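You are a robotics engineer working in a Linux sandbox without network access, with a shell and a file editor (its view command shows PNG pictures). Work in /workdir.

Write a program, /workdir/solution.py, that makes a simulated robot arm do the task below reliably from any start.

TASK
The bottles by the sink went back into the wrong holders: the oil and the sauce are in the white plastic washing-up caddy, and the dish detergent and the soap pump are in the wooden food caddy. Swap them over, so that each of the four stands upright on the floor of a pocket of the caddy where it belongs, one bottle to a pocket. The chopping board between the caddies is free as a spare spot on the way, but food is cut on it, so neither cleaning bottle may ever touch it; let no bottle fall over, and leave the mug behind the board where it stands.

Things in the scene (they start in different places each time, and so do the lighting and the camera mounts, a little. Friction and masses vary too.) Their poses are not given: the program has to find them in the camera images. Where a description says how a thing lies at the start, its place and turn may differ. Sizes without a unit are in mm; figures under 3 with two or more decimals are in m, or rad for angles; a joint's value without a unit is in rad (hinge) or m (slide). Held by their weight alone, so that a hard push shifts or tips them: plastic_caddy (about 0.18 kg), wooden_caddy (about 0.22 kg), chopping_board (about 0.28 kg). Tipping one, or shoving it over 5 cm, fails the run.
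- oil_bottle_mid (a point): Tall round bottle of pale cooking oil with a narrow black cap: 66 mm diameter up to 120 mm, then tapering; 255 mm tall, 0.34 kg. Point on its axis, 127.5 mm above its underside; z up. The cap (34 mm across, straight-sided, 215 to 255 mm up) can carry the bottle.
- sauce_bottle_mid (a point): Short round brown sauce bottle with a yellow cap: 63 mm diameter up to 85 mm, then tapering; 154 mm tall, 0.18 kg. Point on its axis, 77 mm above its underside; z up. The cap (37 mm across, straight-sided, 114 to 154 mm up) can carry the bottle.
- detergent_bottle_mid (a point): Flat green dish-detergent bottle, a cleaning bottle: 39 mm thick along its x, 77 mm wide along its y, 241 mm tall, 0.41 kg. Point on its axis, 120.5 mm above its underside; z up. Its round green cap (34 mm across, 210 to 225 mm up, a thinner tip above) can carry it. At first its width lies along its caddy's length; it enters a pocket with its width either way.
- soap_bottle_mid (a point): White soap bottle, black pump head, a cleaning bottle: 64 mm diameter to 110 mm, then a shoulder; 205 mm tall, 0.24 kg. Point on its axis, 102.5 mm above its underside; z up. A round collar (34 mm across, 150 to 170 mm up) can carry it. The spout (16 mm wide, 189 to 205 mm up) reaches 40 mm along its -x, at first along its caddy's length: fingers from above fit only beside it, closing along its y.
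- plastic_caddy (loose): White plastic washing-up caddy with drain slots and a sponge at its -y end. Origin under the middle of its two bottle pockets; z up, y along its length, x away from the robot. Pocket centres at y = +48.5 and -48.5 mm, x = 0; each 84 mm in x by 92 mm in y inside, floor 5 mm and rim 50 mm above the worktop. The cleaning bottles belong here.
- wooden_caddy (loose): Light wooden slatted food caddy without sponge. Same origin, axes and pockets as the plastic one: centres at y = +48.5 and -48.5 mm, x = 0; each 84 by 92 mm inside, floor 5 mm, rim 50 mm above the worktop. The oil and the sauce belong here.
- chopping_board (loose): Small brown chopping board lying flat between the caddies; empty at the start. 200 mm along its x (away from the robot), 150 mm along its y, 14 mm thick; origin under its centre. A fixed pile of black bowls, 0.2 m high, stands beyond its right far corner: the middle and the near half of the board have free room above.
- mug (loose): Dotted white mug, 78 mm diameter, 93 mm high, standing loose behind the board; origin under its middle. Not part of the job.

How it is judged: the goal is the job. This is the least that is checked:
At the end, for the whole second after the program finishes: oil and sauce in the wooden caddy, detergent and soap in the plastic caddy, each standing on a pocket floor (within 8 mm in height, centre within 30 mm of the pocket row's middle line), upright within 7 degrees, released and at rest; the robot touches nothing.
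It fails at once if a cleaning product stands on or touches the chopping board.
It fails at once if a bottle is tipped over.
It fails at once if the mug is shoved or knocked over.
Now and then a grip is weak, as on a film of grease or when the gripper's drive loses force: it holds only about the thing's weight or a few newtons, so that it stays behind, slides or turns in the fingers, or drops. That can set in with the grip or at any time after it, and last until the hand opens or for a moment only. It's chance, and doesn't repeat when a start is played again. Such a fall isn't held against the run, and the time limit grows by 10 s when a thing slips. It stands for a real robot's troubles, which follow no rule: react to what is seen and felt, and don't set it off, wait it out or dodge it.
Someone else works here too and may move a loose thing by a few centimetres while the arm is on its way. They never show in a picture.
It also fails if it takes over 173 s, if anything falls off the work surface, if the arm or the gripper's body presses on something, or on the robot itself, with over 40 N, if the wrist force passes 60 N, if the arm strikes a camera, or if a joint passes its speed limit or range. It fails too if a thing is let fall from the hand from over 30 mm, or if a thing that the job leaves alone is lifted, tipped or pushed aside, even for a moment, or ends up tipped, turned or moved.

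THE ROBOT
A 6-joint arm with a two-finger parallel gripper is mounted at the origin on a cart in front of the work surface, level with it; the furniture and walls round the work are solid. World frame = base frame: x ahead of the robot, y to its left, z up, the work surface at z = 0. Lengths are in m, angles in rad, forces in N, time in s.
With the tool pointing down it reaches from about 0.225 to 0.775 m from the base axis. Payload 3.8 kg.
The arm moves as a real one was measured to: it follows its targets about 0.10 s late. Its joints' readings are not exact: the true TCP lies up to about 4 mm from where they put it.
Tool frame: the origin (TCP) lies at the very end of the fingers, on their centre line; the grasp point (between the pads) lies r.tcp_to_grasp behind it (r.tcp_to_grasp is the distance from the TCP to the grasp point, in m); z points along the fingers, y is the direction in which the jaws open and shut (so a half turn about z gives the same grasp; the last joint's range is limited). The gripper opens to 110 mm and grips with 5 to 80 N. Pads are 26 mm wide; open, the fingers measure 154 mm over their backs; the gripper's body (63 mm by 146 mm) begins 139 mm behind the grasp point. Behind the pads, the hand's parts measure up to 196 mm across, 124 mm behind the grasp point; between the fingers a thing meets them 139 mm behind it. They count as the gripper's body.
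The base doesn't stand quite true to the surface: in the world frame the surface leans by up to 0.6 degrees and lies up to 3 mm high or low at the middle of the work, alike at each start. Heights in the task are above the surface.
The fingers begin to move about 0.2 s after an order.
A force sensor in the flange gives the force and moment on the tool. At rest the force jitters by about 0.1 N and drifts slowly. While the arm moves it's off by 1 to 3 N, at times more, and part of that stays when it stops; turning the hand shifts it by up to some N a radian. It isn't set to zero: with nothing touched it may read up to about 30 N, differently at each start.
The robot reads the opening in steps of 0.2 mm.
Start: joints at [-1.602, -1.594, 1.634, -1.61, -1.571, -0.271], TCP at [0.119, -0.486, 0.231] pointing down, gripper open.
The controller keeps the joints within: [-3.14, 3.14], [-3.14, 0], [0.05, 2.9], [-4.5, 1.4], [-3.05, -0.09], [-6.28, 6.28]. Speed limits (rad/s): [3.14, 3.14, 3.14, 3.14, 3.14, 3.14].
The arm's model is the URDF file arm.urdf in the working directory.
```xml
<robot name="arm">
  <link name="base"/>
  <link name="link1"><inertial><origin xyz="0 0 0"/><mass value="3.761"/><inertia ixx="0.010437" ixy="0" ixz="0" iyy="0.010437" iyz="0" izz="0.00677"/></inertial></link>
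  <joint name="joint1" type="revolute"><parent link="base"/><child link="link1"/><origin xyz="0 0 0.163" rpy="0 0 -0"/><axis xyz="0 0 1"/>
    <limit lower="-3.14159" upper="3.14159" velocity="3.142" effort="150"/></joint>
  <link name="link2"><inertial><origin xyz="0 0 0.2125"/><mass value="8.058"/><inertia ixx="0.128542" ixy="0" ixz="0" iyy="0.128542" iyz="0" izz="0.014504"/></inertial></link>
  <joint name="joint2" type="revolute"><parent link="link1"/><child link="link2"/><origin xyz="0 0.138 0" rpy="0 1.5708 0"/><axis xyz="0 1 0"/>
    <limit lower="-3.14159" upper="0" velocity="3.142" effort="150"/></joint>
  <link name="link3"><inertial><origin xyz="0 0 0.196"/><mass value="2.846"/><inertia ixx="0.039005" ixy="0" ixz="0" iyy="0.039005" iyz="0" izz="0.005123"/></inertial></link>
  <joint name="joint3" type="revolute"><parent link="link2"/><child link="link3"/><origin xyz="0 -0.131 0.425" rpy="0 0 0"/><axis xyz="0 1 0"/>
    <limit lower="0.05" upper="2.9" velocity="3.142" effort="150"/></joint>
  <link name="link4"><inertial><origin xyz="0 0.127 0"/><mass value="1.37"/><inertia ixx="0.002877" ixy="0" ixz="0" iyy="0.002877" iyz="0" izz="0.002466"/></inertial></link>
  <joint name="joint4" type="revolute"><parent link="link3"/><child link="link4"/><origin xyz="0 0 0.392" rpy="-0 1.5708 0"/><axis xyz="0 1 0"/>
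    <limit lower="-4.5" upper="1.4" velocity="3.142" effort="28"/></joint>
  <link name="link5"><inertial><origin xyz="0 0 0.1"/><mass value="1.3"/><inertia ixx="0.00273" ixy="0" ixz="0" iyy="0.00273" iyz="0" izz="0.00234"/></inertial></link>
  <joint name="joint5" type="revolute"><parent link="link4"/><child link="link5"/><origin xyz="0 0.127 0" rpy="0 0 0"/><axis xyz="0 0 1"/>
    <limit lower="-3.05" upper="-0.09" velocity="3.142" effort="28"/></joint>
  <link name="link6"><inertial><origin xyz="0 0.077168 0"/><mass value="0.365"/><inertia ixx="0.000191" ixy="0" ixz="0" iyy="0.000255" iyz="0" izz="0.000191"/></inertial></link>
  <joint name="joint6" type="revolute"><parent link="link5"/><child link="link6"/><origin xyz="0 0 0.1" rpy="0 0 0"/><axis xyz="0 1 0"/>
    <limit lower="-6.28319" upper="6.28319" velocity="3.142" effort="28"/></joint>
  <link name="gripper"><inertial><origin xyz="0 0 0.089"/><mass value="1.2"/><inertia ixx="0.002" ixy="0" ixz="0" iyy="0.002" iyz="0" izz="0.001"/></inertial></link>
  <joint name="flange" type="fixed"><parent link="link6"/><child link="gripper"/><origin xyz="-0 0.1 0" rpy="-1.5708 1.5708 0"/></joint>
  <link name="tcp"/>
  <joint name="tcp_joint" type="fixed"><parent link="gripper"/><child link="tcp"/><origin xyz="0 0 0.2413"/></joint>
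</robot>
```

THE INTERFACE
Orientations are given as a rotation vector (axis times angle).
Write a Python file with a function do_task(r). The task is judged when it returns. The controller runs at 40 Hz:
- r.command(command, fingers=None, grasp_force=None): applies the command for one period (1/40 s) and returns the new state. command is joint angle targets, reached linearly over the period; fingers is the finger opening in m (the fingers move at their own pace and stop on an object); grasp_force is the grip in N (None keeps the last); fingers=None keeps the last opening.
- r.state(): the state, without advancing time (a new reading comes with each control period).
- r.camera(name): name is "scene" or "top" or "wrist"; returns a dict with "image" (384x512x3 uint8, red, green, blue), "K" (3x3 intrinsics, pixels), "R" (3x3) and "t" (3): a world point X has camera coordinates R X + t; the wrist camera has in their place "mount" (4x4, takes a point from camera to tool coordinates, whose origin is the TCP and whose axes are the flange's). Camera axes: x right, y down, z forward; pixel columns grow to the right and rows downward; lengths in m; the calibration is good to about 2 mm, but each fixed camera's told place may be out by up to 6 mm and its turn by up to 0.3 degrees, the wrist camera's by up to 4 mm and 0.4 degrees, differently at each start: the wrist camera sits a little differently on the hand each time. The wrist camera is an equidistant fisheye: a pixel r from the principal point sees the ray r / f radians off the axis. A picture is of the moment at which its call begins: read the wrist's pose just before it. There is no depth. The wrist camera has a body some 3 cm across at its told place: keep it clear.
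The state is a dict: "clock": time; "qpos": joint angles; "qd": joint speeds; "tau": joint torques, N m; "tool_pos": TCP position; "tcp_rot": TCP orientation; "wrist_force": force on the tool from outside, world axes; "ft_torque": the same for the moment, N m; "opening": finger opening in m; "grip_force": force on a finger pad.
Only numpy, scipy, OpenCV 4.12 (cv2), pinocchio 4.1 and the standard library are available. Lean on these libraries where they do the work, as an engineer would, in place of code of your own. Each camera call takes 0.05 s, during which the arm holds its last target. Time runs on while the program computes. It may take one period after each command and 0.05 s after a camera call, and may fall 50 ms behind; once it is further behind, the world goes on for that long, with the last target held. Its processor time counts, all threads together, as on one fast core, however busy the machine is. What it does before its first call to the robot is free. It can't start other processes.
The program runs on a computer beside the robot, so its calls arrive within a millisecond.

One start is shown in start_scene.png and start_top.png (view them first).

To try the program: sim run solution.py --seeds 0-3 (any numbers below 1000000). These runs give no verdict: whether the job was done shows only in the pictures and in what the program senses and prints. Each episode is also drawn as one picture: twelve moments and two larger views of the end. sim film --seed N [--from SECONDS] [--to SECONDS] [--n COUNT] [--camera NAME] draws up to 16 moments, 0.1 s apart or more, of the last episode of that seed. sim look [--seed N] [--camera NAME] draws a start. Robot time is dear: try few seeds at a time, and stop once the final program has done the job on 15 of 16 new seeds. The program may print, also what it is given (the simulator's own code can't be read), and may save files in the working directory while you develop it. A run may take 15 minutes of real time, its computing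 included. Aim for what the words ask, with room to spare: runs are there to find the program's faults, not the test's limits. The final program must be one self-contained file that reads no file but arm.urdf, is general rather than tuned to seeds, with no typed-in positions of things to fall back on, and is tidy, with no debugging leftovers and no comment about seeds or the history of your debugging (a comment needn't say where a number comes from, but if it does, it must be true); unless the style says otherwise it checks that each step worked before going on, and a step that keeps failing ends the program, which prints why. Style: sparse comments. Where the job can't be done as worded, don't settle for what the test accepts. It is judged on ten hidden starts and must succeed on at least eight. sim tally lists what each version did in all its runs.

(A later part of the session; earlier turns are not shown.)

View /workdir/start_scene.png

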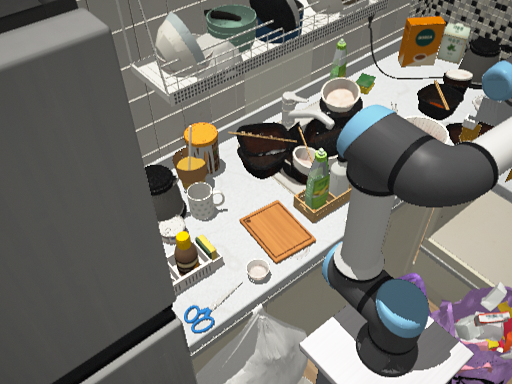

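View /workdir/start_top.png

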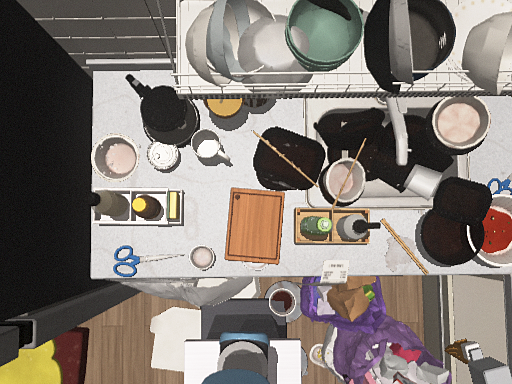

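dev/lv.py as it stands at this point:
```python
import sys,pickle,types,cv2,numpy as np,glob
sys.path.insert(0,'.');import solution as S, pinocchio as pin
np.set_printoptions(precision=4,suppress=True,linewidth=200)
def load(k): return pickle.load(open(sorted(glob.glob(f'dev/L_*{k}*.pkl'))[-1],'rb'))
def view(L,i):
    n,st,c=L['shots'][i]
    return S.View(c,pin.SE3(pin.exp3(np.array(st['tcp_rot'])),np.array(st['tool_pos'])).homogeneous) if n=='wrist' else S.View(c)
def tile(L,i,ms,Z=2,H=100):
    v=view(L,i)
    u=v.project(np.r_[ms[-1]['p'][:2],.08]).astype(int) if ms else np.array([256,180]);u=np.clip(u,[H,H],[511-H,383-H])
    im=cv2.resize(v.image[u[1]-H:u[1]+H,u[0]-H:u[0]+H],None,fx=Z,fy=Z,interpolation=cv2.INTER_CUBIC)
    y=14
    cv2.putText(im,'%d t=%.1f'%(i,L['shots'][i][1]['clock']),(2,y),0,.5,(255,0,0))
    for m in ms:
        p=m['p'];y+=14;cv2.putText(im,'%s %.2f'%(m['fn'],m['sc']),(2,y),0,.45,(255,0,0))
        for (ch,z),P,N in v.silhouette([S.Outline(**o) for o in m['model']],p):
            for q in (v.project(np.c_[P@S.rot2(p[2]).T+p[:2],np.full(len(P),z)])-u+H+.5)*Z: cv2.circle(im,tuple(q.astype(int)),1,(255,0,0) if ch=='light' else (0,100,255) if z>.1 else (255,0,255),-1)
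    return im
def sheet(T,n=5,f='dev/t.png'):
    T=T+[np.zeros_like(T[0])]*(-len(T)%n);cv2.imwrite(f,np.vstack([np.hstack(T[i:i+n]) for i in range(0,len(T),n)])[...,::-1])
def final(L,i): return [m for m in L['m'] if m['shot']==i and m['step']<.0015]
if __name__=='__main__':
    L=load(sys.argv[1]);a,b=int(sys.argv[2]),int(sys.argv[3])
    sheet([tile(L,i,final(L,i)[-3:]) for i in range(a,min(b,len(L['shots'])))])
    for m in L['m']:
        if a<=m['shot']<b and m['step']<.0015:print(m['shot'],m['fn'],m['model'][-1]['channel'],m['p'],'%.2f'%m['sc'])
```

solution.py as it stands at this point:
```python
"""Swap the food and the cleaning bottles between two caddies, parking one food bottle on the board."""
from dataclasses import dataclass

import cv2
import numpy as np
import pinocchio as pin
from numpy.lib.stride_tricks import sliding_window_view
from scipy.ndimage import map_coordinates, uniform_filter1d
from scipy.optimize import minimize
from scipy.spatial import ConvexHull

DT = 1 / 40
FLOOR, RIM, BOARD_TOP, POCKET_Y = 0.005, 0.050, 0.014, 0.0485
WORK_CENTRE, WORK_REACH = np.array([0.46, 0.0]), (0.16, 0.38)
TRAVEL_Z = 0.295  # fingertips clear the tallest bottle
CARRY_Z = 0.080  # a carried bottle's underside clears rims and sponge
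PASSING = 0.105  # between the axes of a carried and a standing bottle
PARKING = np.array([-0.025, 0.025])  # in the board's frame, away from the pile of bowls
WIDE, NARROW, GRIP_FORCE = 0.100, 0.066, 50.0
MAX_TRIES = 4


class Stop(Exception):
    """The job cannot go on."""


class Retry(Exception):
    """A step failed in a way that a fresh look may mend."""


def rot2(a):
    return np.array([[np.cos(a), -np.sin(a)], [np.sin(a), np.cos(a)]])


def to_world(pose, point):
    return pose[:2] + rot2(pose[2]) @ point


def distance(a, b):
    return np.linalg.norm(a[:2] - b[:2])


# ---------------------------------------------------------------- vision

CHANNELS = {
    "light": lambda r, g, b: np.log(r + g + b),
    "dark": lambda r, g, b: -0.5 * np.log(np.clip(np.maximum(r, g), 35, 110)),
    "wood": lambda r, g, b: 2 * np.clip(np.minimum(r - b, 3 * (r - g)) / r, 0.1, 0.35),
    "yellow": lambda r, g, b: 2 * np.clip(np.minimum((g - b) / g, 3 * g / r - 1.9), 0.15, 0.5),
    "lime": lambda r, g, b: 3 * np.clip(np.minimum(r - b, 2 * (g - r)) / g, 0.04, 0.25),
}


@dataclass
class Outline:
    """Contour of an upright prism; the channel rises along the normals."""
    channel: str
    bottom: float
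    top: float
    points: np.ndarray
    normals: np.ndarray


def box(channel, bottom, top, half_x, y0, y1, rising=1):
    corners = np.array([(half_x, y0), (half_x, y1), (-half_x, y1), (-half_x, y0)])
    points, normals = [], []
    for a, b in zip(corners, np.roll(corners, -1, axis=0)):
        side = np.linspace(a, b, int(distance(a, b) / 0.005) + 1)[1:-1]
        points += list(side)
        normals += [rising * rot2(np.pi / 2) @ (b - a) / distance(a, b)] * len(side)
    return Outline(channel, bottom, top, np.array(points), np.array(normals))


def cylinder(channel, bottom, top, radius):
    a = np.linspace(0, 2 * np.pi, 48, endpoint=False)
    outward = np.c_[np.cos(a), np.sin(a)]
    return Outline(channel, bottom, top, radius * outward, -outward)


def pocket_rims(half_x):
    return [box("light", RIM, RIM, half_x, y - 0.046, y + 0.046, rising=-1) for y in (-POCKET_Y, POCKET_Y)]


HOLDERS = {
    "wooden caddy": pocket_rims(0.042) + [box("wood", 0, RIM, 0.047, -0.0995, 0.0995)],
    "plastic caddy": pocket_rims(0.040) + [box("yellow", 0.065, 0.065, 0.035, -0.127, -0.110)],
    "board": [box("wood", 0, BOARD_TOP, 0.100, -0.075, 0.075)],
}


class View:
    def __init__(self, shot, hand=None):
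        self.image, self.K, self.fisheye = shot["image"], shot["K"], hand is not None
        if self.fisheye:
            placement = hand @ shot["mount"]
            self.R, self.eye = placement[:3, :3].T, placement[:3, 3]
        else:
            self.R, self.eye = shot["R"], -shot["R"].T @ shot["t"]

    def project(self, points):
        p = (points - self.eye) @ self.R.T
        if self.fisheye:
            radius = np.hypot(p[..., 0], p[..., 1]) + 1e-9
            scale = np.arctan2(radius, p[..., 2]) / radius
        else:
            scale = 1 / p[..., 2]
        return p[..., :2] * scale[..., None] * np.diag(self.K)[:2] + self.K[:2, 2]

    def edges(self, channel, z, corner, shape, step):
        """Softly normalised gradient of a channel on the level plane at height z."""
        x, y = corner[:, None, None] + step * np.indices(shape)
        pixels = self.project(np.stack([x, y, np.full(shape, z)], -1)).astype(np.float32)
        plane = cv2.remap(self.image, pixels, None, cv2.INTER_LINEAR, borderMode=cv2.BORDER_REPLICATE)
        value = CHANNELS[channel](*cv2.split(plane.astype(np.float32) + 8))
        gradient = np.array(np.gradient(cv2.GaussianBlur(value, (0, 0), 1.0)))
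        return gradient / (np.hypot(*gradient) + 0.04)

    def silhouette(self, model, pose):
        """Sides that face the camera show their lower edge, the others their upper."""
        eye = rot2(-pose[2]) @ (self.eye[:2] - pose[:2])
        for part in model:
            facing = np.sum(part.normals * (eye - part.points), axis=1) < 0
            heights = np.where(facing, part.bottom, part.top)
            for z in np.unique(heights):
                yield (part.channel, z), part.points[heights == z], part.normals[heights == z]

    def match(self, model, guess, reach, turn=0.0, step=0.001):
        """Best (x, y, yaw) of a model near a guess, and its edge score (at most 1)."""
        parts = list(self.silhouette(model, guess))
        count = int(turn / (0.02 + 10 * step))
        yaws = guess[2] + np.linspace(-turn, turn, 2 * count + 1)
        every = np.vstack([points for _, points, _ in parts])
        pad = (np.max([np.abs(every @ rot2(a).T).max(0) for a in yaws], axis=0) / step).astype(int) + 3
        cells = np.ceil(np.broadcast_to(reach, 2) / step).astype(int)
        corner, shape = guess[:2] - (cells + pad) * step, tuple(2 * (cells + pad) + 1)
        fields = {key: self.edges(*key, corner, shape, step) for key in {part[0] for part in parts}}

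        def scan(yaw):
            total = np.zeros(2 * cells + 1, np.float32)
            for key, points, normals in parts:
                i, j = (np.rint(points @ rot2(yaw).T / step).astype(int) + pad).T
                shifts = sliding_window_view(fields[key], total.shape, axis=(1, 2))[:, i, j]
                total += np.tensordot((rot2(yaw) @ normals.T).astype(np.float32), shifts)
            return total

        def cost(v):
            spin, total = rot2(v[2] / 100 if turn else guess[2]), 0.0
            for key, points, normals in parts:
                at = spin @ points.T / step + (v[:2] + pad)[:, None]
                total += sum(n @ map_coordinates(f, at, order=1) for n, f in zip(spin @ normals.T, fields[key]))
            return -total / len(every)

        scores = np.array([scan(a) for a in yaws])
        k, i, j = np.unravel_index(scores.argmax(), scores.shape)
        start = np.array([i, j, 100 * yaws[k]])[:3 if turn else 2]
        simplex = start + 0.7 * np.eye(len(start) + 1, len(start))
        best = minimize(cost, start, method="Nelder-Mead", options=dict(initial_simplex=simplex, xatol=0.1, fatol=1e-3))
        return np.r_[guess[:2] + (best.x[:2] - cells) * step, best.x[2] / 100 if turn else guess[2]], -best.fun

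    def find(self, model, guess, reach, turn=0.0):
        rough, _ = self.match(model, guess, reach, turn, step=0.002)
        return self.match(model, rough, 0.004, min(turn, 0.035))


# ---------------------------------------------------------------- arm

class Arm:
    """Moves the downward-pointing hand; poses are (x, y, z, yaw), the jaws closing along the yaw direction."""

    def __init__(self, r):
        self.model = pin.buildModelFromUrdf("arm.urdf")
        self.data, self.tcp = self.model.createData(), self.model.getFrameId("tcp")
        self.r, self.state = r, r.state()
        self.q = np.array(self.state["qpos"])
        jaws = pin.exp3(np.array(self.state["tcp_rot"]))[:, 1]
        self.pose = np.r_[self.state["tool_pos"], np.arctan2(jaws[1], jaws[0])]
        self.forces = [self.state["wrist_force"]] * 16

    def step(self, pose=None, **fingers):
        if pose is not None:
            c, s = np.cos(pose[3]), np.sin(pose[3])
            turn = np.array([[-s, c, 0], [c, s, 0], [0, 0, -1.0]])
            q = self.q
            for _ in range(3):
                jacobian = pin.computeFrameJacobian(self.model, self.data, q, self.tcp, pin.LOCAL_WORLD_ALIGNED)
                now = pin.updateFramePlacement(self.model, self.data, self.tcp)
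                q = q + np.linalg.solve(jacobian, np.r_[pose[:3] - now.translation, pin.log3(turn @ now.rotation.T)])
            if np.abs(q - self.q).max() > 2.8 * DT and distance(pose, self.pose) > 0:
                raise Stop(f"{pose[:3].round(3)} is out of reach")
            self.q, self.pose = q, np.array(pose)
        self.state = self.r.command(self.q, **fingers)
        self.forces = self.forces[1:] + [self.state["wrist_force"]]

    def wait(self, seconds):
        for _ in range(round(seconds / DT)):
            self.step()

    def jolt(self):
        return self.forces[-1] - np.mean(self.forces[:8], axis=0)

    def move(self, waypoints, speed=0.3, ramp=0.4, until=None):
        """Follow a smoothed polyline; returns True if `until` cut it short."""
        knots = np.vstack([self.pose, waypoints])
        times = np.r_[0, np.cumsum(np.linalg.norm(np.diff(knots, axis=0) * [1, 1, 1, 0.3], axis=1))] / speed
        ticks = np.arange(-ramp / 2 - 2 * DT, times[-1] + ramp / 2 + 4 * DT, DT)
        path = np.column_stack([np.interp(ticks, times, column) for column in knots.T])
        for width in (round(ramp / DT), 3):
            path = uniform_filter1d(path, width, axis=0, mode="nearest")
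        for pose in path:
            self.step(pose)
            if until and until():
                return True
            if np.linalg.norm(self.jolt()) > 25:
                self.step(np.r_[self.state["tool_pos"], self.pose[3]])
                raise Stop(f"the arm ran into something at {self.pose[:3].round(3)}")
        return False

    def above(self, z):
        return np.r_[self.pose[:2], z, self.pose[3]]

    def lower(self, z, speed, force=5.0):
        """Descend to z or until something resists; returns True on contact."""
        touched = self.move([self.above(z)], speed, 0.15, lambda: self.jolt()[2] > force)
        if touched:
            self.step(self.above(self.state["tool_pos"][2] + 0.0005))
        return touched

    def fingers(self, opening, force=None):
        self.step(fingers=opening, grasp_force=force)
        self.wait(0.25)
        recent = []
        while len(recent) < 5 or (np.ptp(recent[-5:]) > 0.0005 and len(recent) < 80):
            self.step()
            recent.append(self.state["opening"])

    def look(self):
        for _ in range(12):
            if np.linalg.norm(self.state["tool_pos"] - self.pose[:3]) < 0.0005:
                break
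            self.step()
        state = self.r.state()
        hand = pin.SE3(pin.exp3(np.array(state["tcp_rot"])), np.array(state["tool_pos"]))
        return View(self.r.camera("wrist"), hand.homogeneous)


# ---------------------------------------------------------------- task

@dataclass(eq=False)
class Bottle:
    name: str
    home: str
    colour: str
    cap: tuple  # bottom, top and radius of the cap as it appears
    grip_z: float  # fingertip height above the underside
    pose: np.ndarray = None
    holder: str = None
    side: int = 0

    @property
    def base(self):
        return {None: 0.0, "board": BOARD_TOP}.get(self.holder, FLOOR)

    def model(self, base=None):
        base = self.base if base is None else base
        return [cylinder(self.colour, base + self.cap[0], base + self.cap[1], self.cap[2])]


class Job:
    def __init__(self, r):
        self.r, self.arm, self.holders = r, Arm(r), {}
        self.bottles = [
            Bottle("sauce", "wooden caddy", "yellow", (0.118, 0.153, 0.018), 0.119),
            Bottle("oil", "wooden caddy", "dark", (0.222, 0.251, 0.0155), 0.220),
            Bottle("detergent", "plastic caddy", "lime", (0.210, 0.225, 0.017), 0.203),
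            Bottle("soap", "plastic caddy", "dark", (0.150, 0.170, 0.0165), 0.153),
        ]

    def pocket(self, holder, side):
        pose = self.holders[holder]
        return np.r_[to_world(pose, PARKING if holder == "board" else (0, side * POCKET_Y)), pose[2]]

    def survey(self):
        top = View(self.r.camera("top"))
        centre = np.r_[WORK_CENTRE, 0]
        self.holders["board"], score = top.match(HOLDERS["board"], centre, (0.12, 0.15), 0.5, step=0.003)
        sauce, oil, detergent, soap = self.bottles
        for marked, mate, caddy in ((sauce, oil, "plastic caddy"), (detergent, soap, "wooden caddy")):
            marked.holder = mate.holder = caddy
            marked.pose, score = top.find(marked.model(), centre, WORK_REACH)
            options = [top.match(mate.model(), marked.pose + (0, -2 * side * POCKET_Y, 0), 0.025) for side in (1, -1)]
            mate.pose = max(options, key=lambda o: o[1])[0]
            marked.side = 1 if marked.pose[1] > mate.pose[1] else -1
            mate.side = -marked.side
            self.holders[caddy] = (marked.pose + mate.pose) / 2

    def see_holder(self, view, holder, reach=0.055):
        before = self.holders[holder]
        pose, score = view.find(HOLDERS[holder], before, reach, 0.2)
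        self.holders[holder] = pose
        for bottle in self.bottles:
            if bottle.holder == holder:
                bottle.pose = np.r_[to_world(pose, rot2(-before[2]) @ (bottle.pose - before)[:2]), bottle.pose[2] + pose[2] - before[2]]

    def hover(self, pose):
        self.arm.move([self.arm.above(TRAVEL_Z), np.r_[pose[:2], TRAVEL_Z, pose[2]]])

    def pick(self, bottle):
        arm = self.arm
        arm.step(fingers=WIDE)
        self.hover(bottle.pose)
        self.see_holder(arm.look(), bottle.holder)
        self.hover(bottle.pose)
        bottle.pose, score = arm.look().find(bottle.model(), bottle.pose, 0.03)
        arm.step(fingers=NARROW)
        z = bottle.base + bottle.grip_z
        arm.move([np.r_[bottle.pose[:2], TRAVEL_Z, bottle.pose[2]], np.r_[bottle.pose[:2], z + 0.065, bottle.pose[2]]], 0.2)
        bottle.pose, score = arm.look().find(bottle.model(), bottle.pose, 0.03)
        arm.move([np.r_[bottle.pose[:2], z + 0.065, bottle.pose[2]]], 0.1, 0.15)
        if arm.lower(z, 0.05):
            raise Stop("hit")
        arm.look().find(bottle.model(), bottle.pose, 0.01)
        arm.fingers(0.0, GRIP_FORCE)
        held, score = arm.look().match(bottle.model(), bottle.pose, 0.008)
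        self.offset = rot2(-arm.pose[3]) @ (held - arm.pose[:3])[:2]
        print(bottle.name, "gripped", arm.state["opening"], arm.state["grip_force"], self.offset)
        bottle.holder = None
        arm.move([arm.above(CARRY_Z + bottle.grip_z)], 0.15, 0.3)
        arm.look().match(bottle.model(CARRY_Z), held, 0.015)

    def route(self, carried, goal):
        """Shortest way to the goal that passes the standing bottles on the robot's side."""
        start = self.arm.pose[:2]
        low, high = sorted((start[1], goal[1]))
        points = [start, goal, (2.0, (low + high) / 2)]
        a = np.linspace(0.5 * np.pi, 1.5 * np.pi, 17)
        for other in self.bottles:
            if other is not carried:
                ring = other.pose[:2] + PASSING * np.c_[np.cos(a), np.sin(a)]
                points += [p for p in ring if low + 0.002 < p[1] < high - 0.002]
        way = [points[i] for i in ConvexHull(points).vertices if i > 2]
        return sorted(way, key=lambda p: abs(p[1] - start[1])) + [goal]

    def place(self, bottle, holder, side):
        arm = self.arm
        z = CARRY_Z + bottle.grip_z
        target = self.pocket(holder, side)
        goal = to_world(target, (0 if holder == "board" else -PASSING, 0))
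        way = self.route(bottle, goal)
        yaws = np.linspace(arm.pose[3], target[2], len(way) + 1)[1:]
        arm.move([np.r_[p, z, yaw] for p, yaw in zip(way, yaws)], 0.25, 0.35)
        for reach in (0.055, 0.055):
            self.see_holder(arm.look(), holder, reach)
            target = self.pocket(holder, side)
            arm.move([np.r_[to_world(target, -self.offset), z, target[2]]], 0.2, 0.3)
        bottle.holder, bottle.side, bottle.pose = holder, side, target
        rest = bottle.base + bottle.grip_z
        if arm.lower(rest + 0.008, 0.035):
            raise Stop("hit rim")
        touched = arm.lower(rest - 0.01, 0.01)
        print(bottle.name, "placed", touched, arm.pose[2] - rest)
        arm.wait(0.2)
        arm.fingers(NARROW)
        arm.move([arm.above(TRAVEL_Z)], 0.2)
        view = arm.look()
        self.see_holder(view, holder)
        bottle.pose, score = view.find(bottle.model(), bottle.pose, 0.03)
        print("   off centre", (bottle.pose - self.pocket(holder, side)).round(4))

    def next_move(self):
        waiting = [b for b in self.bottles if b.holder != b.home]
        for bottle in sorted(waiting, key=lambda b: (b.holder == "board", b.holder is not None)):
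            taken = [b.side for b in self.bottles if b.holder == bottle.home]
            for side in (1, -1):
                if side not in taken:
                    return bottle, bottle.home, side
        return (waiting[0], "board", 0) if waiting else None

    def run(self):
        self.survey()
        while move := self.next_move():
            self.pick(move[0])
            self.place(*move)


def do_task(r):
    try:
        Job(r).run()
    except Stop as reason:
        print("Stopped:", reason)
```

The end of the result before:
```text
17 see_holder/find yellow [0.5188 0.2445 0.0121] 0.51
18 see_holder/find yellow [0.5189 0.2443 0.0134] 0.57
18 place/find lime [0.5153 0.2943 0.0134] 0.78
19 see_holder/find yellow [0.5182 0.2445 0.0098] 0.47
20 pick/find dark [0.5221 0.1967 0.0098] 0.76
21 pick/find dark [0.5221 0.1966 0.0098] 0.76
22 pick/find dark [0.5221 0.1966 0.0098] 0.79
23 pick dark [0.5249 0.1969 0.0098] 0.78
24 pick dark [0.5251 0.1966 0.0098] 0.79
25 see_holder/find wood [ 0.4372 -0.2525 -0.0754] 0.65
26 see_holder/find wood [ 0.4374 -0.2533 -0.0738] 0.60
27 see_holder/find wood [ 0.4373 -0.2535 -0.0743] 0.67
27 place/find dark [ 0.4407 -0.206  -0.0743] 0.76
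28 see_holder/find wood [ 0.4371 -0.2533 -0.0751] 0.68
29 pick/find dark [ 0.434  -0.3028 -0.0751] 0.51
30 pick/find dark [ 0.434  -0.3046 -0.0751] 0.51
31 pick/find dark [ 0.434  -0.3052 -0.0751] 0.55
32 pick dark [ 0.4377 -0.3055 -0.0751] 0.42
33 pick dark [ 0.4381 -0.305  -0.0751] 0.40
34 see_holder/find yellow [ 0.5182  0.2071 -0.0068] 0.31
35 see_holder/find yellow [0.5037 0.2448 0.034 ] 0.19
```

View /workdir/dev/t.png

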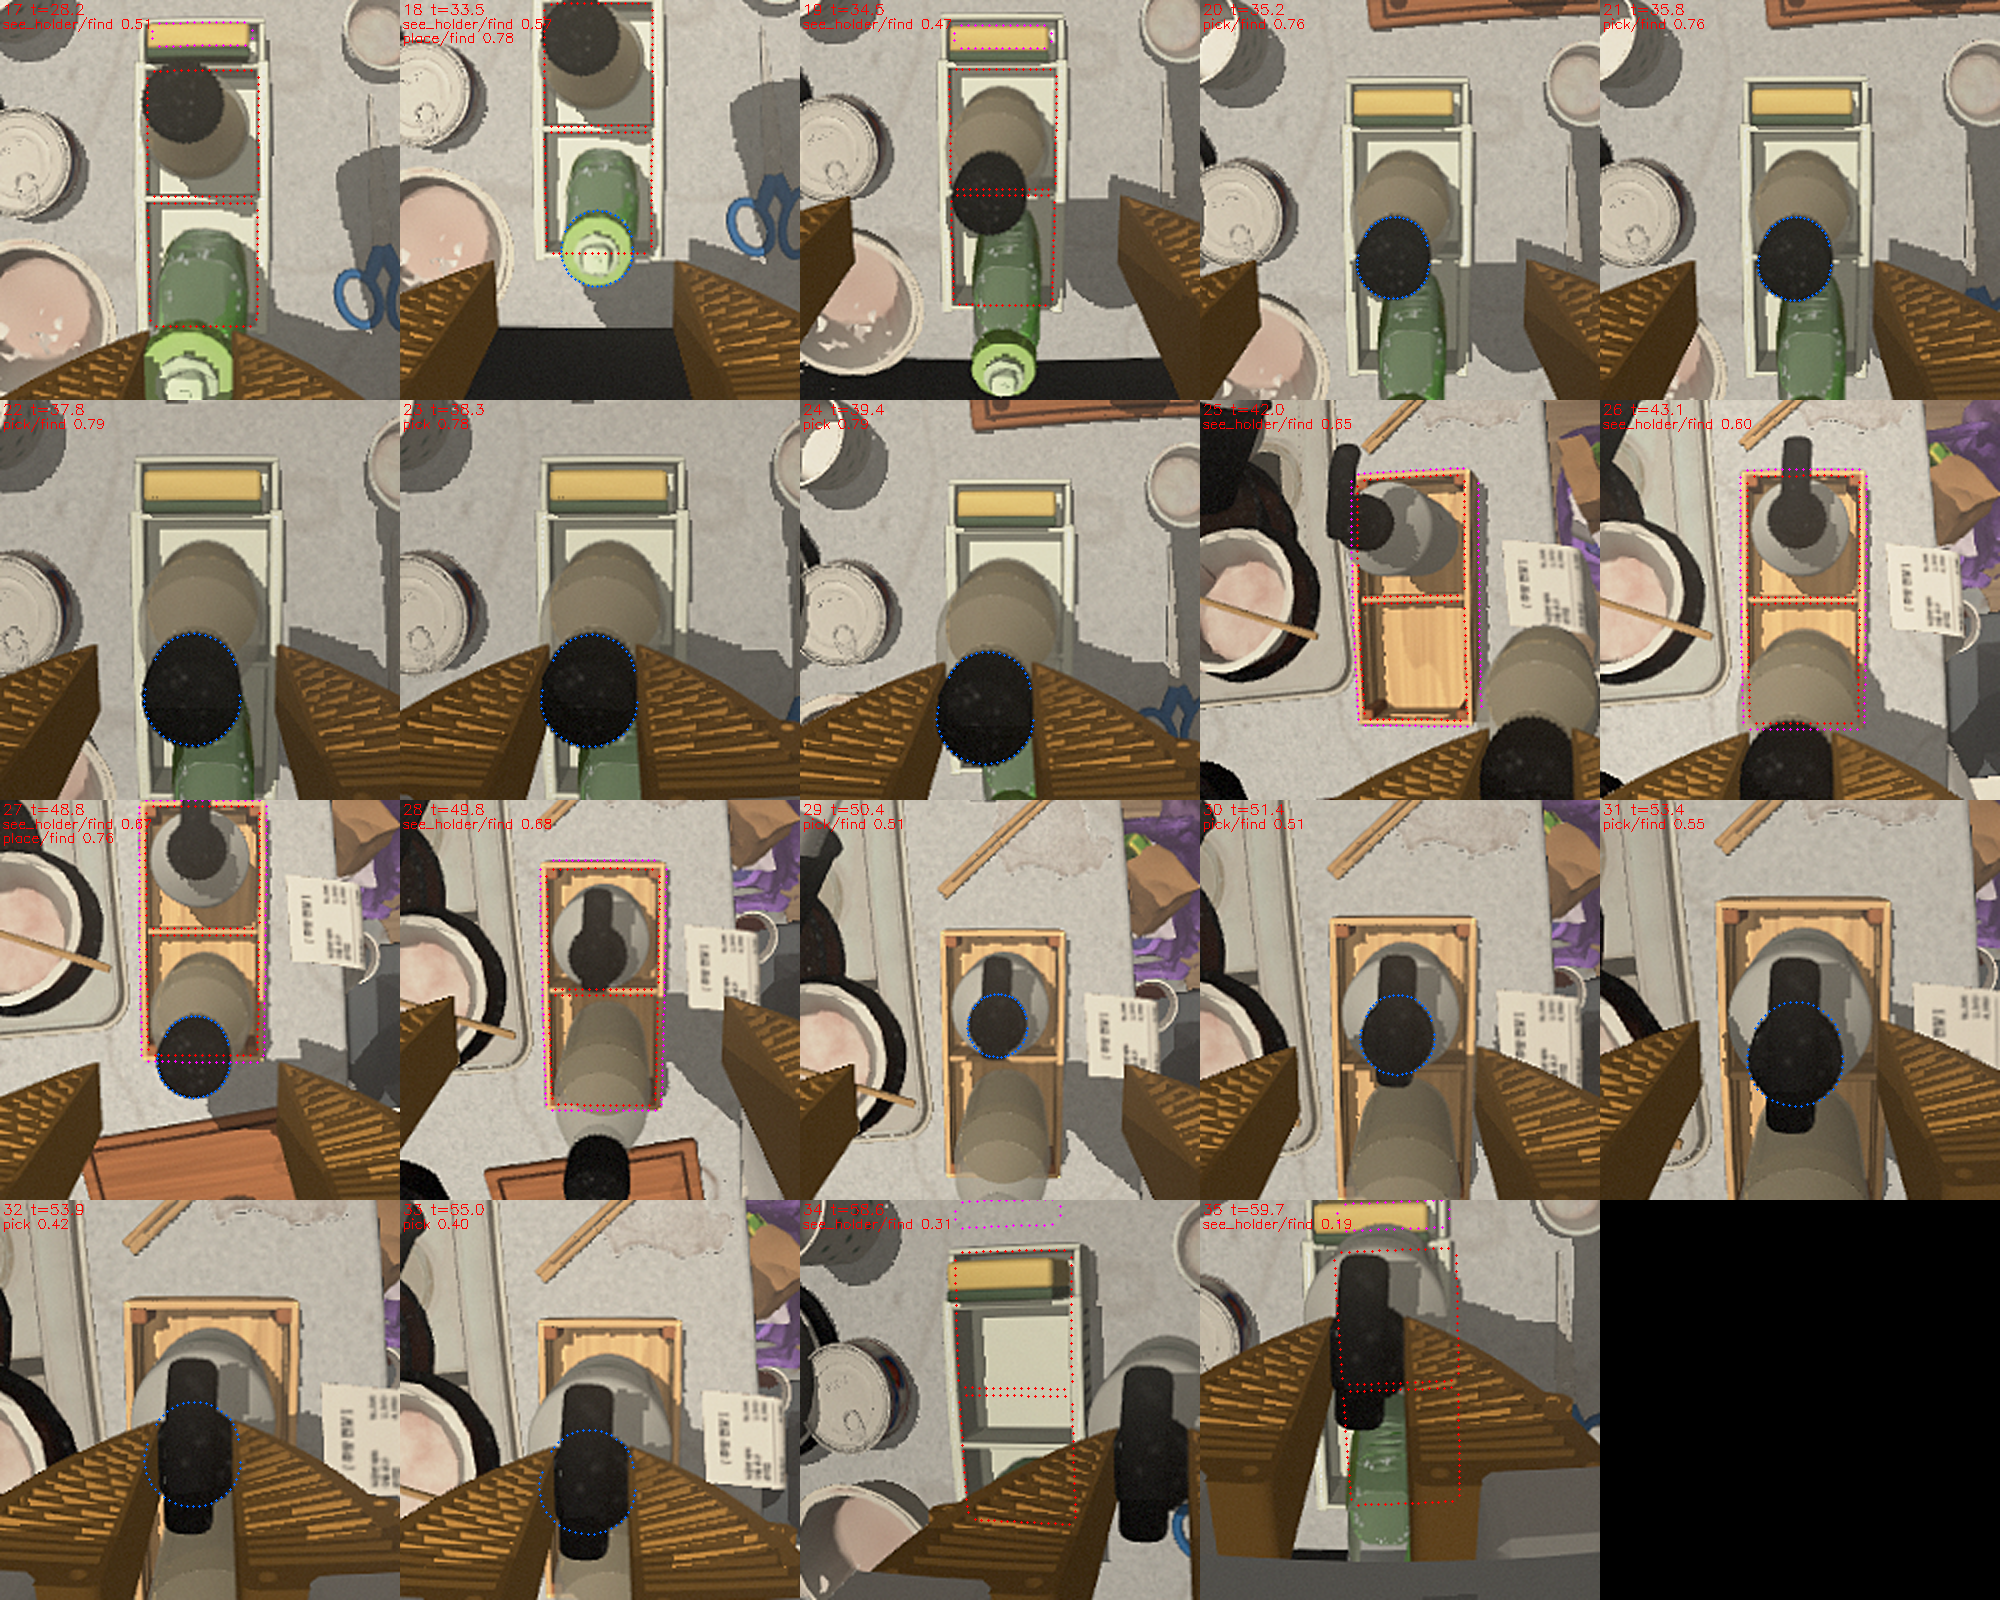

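```bash
cd /workdir; cat > dev/fit.py <<'E'
exec(open('dev/lv.py').read().split("if __name__")[0])
from scipy.ndimage import map_coordinates
from scipy.optimize import minimize
Ls=[load('17902'),load('17947')]
def score(v,model,p,st=.001):
    tot=0;n=0
    for key,P,N in v.silhouette(model,p):
        W=P@S.rot2(p[2]).T+p[:2];c=W.min(0)-.006;sh=tuple(((W.max(0)+.006-c)/st).astype(int))
        F=v.edges(*key,c,sh,st);at=((W-c)/st).T
        tot+=sum(a@map_coordinates(f,at,order=1) for a,f in zip(S.rot2(p[2])@N.T,F));n+=len(P)
    return tot/n
def views(pred): return [(view(L,m['shot']),m['p']) for L in Ls for m in L['m'] if m['step']<.0015 and L['shots'][m['shot']][0]=='wrist' and pred(m)]
def fit(name,vs,mk,x0,free=False):
    def f(x):
        mod=mk(*(x/1000))
        return -np.mean([v.match(mod,p,.003)[1] if free else score(v,mod,p) for v,p in vs])
    x0=np.array(x0,float);r=minimize(f,x0,method='Nelder-Mead',options=dict(initial_simplex=x0+2*np.eye(len(x0)+1,len(x0)),xatol=.3,fatol=1e-3,maxfev=150));print(name,len(vs),x0,'%.2f'%f(x0),r.x.round(1),'%.2f'%r.fun,flush=True)
pl=views(lambda m:len(m['model'])==3 and m['model'][-1]['channel']=='yellow' and m['sc']>.42)
fit('sponge',pl,lambda z0,z1,h,a,b:[S.box('yellow',z0,z1,h,a,b)],[55,65,35,-127,-110])
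fit('rim',pl,lambda z,h,a,b:[S.box('light',z,z,h,a,b,-1),S.box('light',z,z,h,-b,-a,-1)],[50,40,2.5,94.5])
fit('floor',pl,lambda z,h,a,b:[S.box('light',z,z,h,a,b),S.box('light',z,z,h,-b,-a)],[5,42,2.5,94.5])
fit('outer',pl,lambda z,h,a,b:[S.box('light',z,z,h,a,b)],[50,48,-136,99.5])
so=views(lambda m:len(m['model'])==1 and m['model'][0]['channel']=='dark' and m['model'][0]['top']-m['model'][0]['bottom']<.021 and m['model'][0]['top']<.18)
fit('spout',so,lambda z0,z1,h,a,b:[S.box('dark',z0,z1,h,a,b)],[194,210,8,-40,12])
for nm,ch,x0 in(('sauce','yellow',[123,158,18]),('det','lime',[215,230,17]),('oil','dark',[227,256,15.5]),('soap','dark',[155,175,16.5])):
    vs=views(lambda m:len(m['model'])==1 and m['model'][0]['channel']==ch and abs(m['model'][0]['top']-x0[1]/1000)<.001)
    fit(nm,vs,lambda a,b,r:[S.cylinder(ch,a,b,r)],x0,True)
E
OMP_NUM_THREADS=1 python dev/fit.py
cat > dev/pl.py <<'E'
exec(open('dev/lv.py').read().split("if __name__")[0])
L=load(sys.argv[1]);st=L['st'];t=np.array([s['clock'] for s in st]);a,b=(float(x) for x in sys.argv[2:4]) if len(sys.argv)>2 else (0,t[-1])
F=np.array([s['wrist_force'] for s in st]);F-=F[0]
rows=[('Fx',F[:,0]),('Fy',F[:,1]),('Fz',F[:,2]),('z',np.array([s['tool_pos'][2] for s in st])),('y',np.array([s['tool_pos'][1] for s in st])),('open',np.array([s['opening'] for s in st])),('grip',np.array([s['grip_force'] for s in st]))]
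im=np.full((150*len(rows),1900,3),255,'u1');k=(t>=a)&(t<=b)
for x in np.arange(np.ceil(a),b,5 if b-a>30 else 1):
    u=int((x-a)/(b-a)*1900);cv2.line(im,(u,0),(u,2000),(220,220,220));cv2.putText(im,'%d'%x,(u,12),0,.4,(0,0,0))
for i,(n,v) in enumerate(rows):
    v=v[k];lo,hi=v.min(),v.max()+1e-9
    cv2.polylines(im,[np.c_[(t[k]-a)/(b-a)*1900,150*i+145-(v-lo)/(hi-lo)*135].astype('i4')],False,(200,0,0));cv2.putText(im,'%s %.3f..%.3f'%(n,lo,hi),(5,150*i+30),0,.5,(0,0,255))
cv2.imwrite('dev/s.png',im)
E
python dev/pl.py 17947
```

View /workdir/dev/s.png

```text
sponge 10 [  55.   65.   35. -127. -110.] -0.65 [  64.7   65.1   37.5 -126.8 -108.8] -0.69
rim 10 [50.  40.   2.5 94.5] -0.50 [50.2 41.   1.8 95.6] -0.57
floor 10 [ 5.  42.   2.5 94.5] -0.16 [ 9.8 40.6  5.7 95.7] -0.33
outer 10 [  50.    48.  -136.    99.5] -0.40 [  50.1   47.7 -135.1   98.8] -0.42
spout 9 [194. 210.   8. -40.  12.] -0.46 [196.7 210.1   7.7 -40.2  10.8] -0.48
sauce 9 [123. 158.  18.] -0.79 [123.5 157.3  18.2] -0.79
det 10 [215. 230.  17.] -0.76 [214.3 232.3  16.4] -0.77
oil 10 [227.  256.   15.5] -0.75 [228.8 254.8  16. ] -0.76
soap 9 [155.  175.   16.5] -0.52 [158.7 174.4  16.2] -0.54
```

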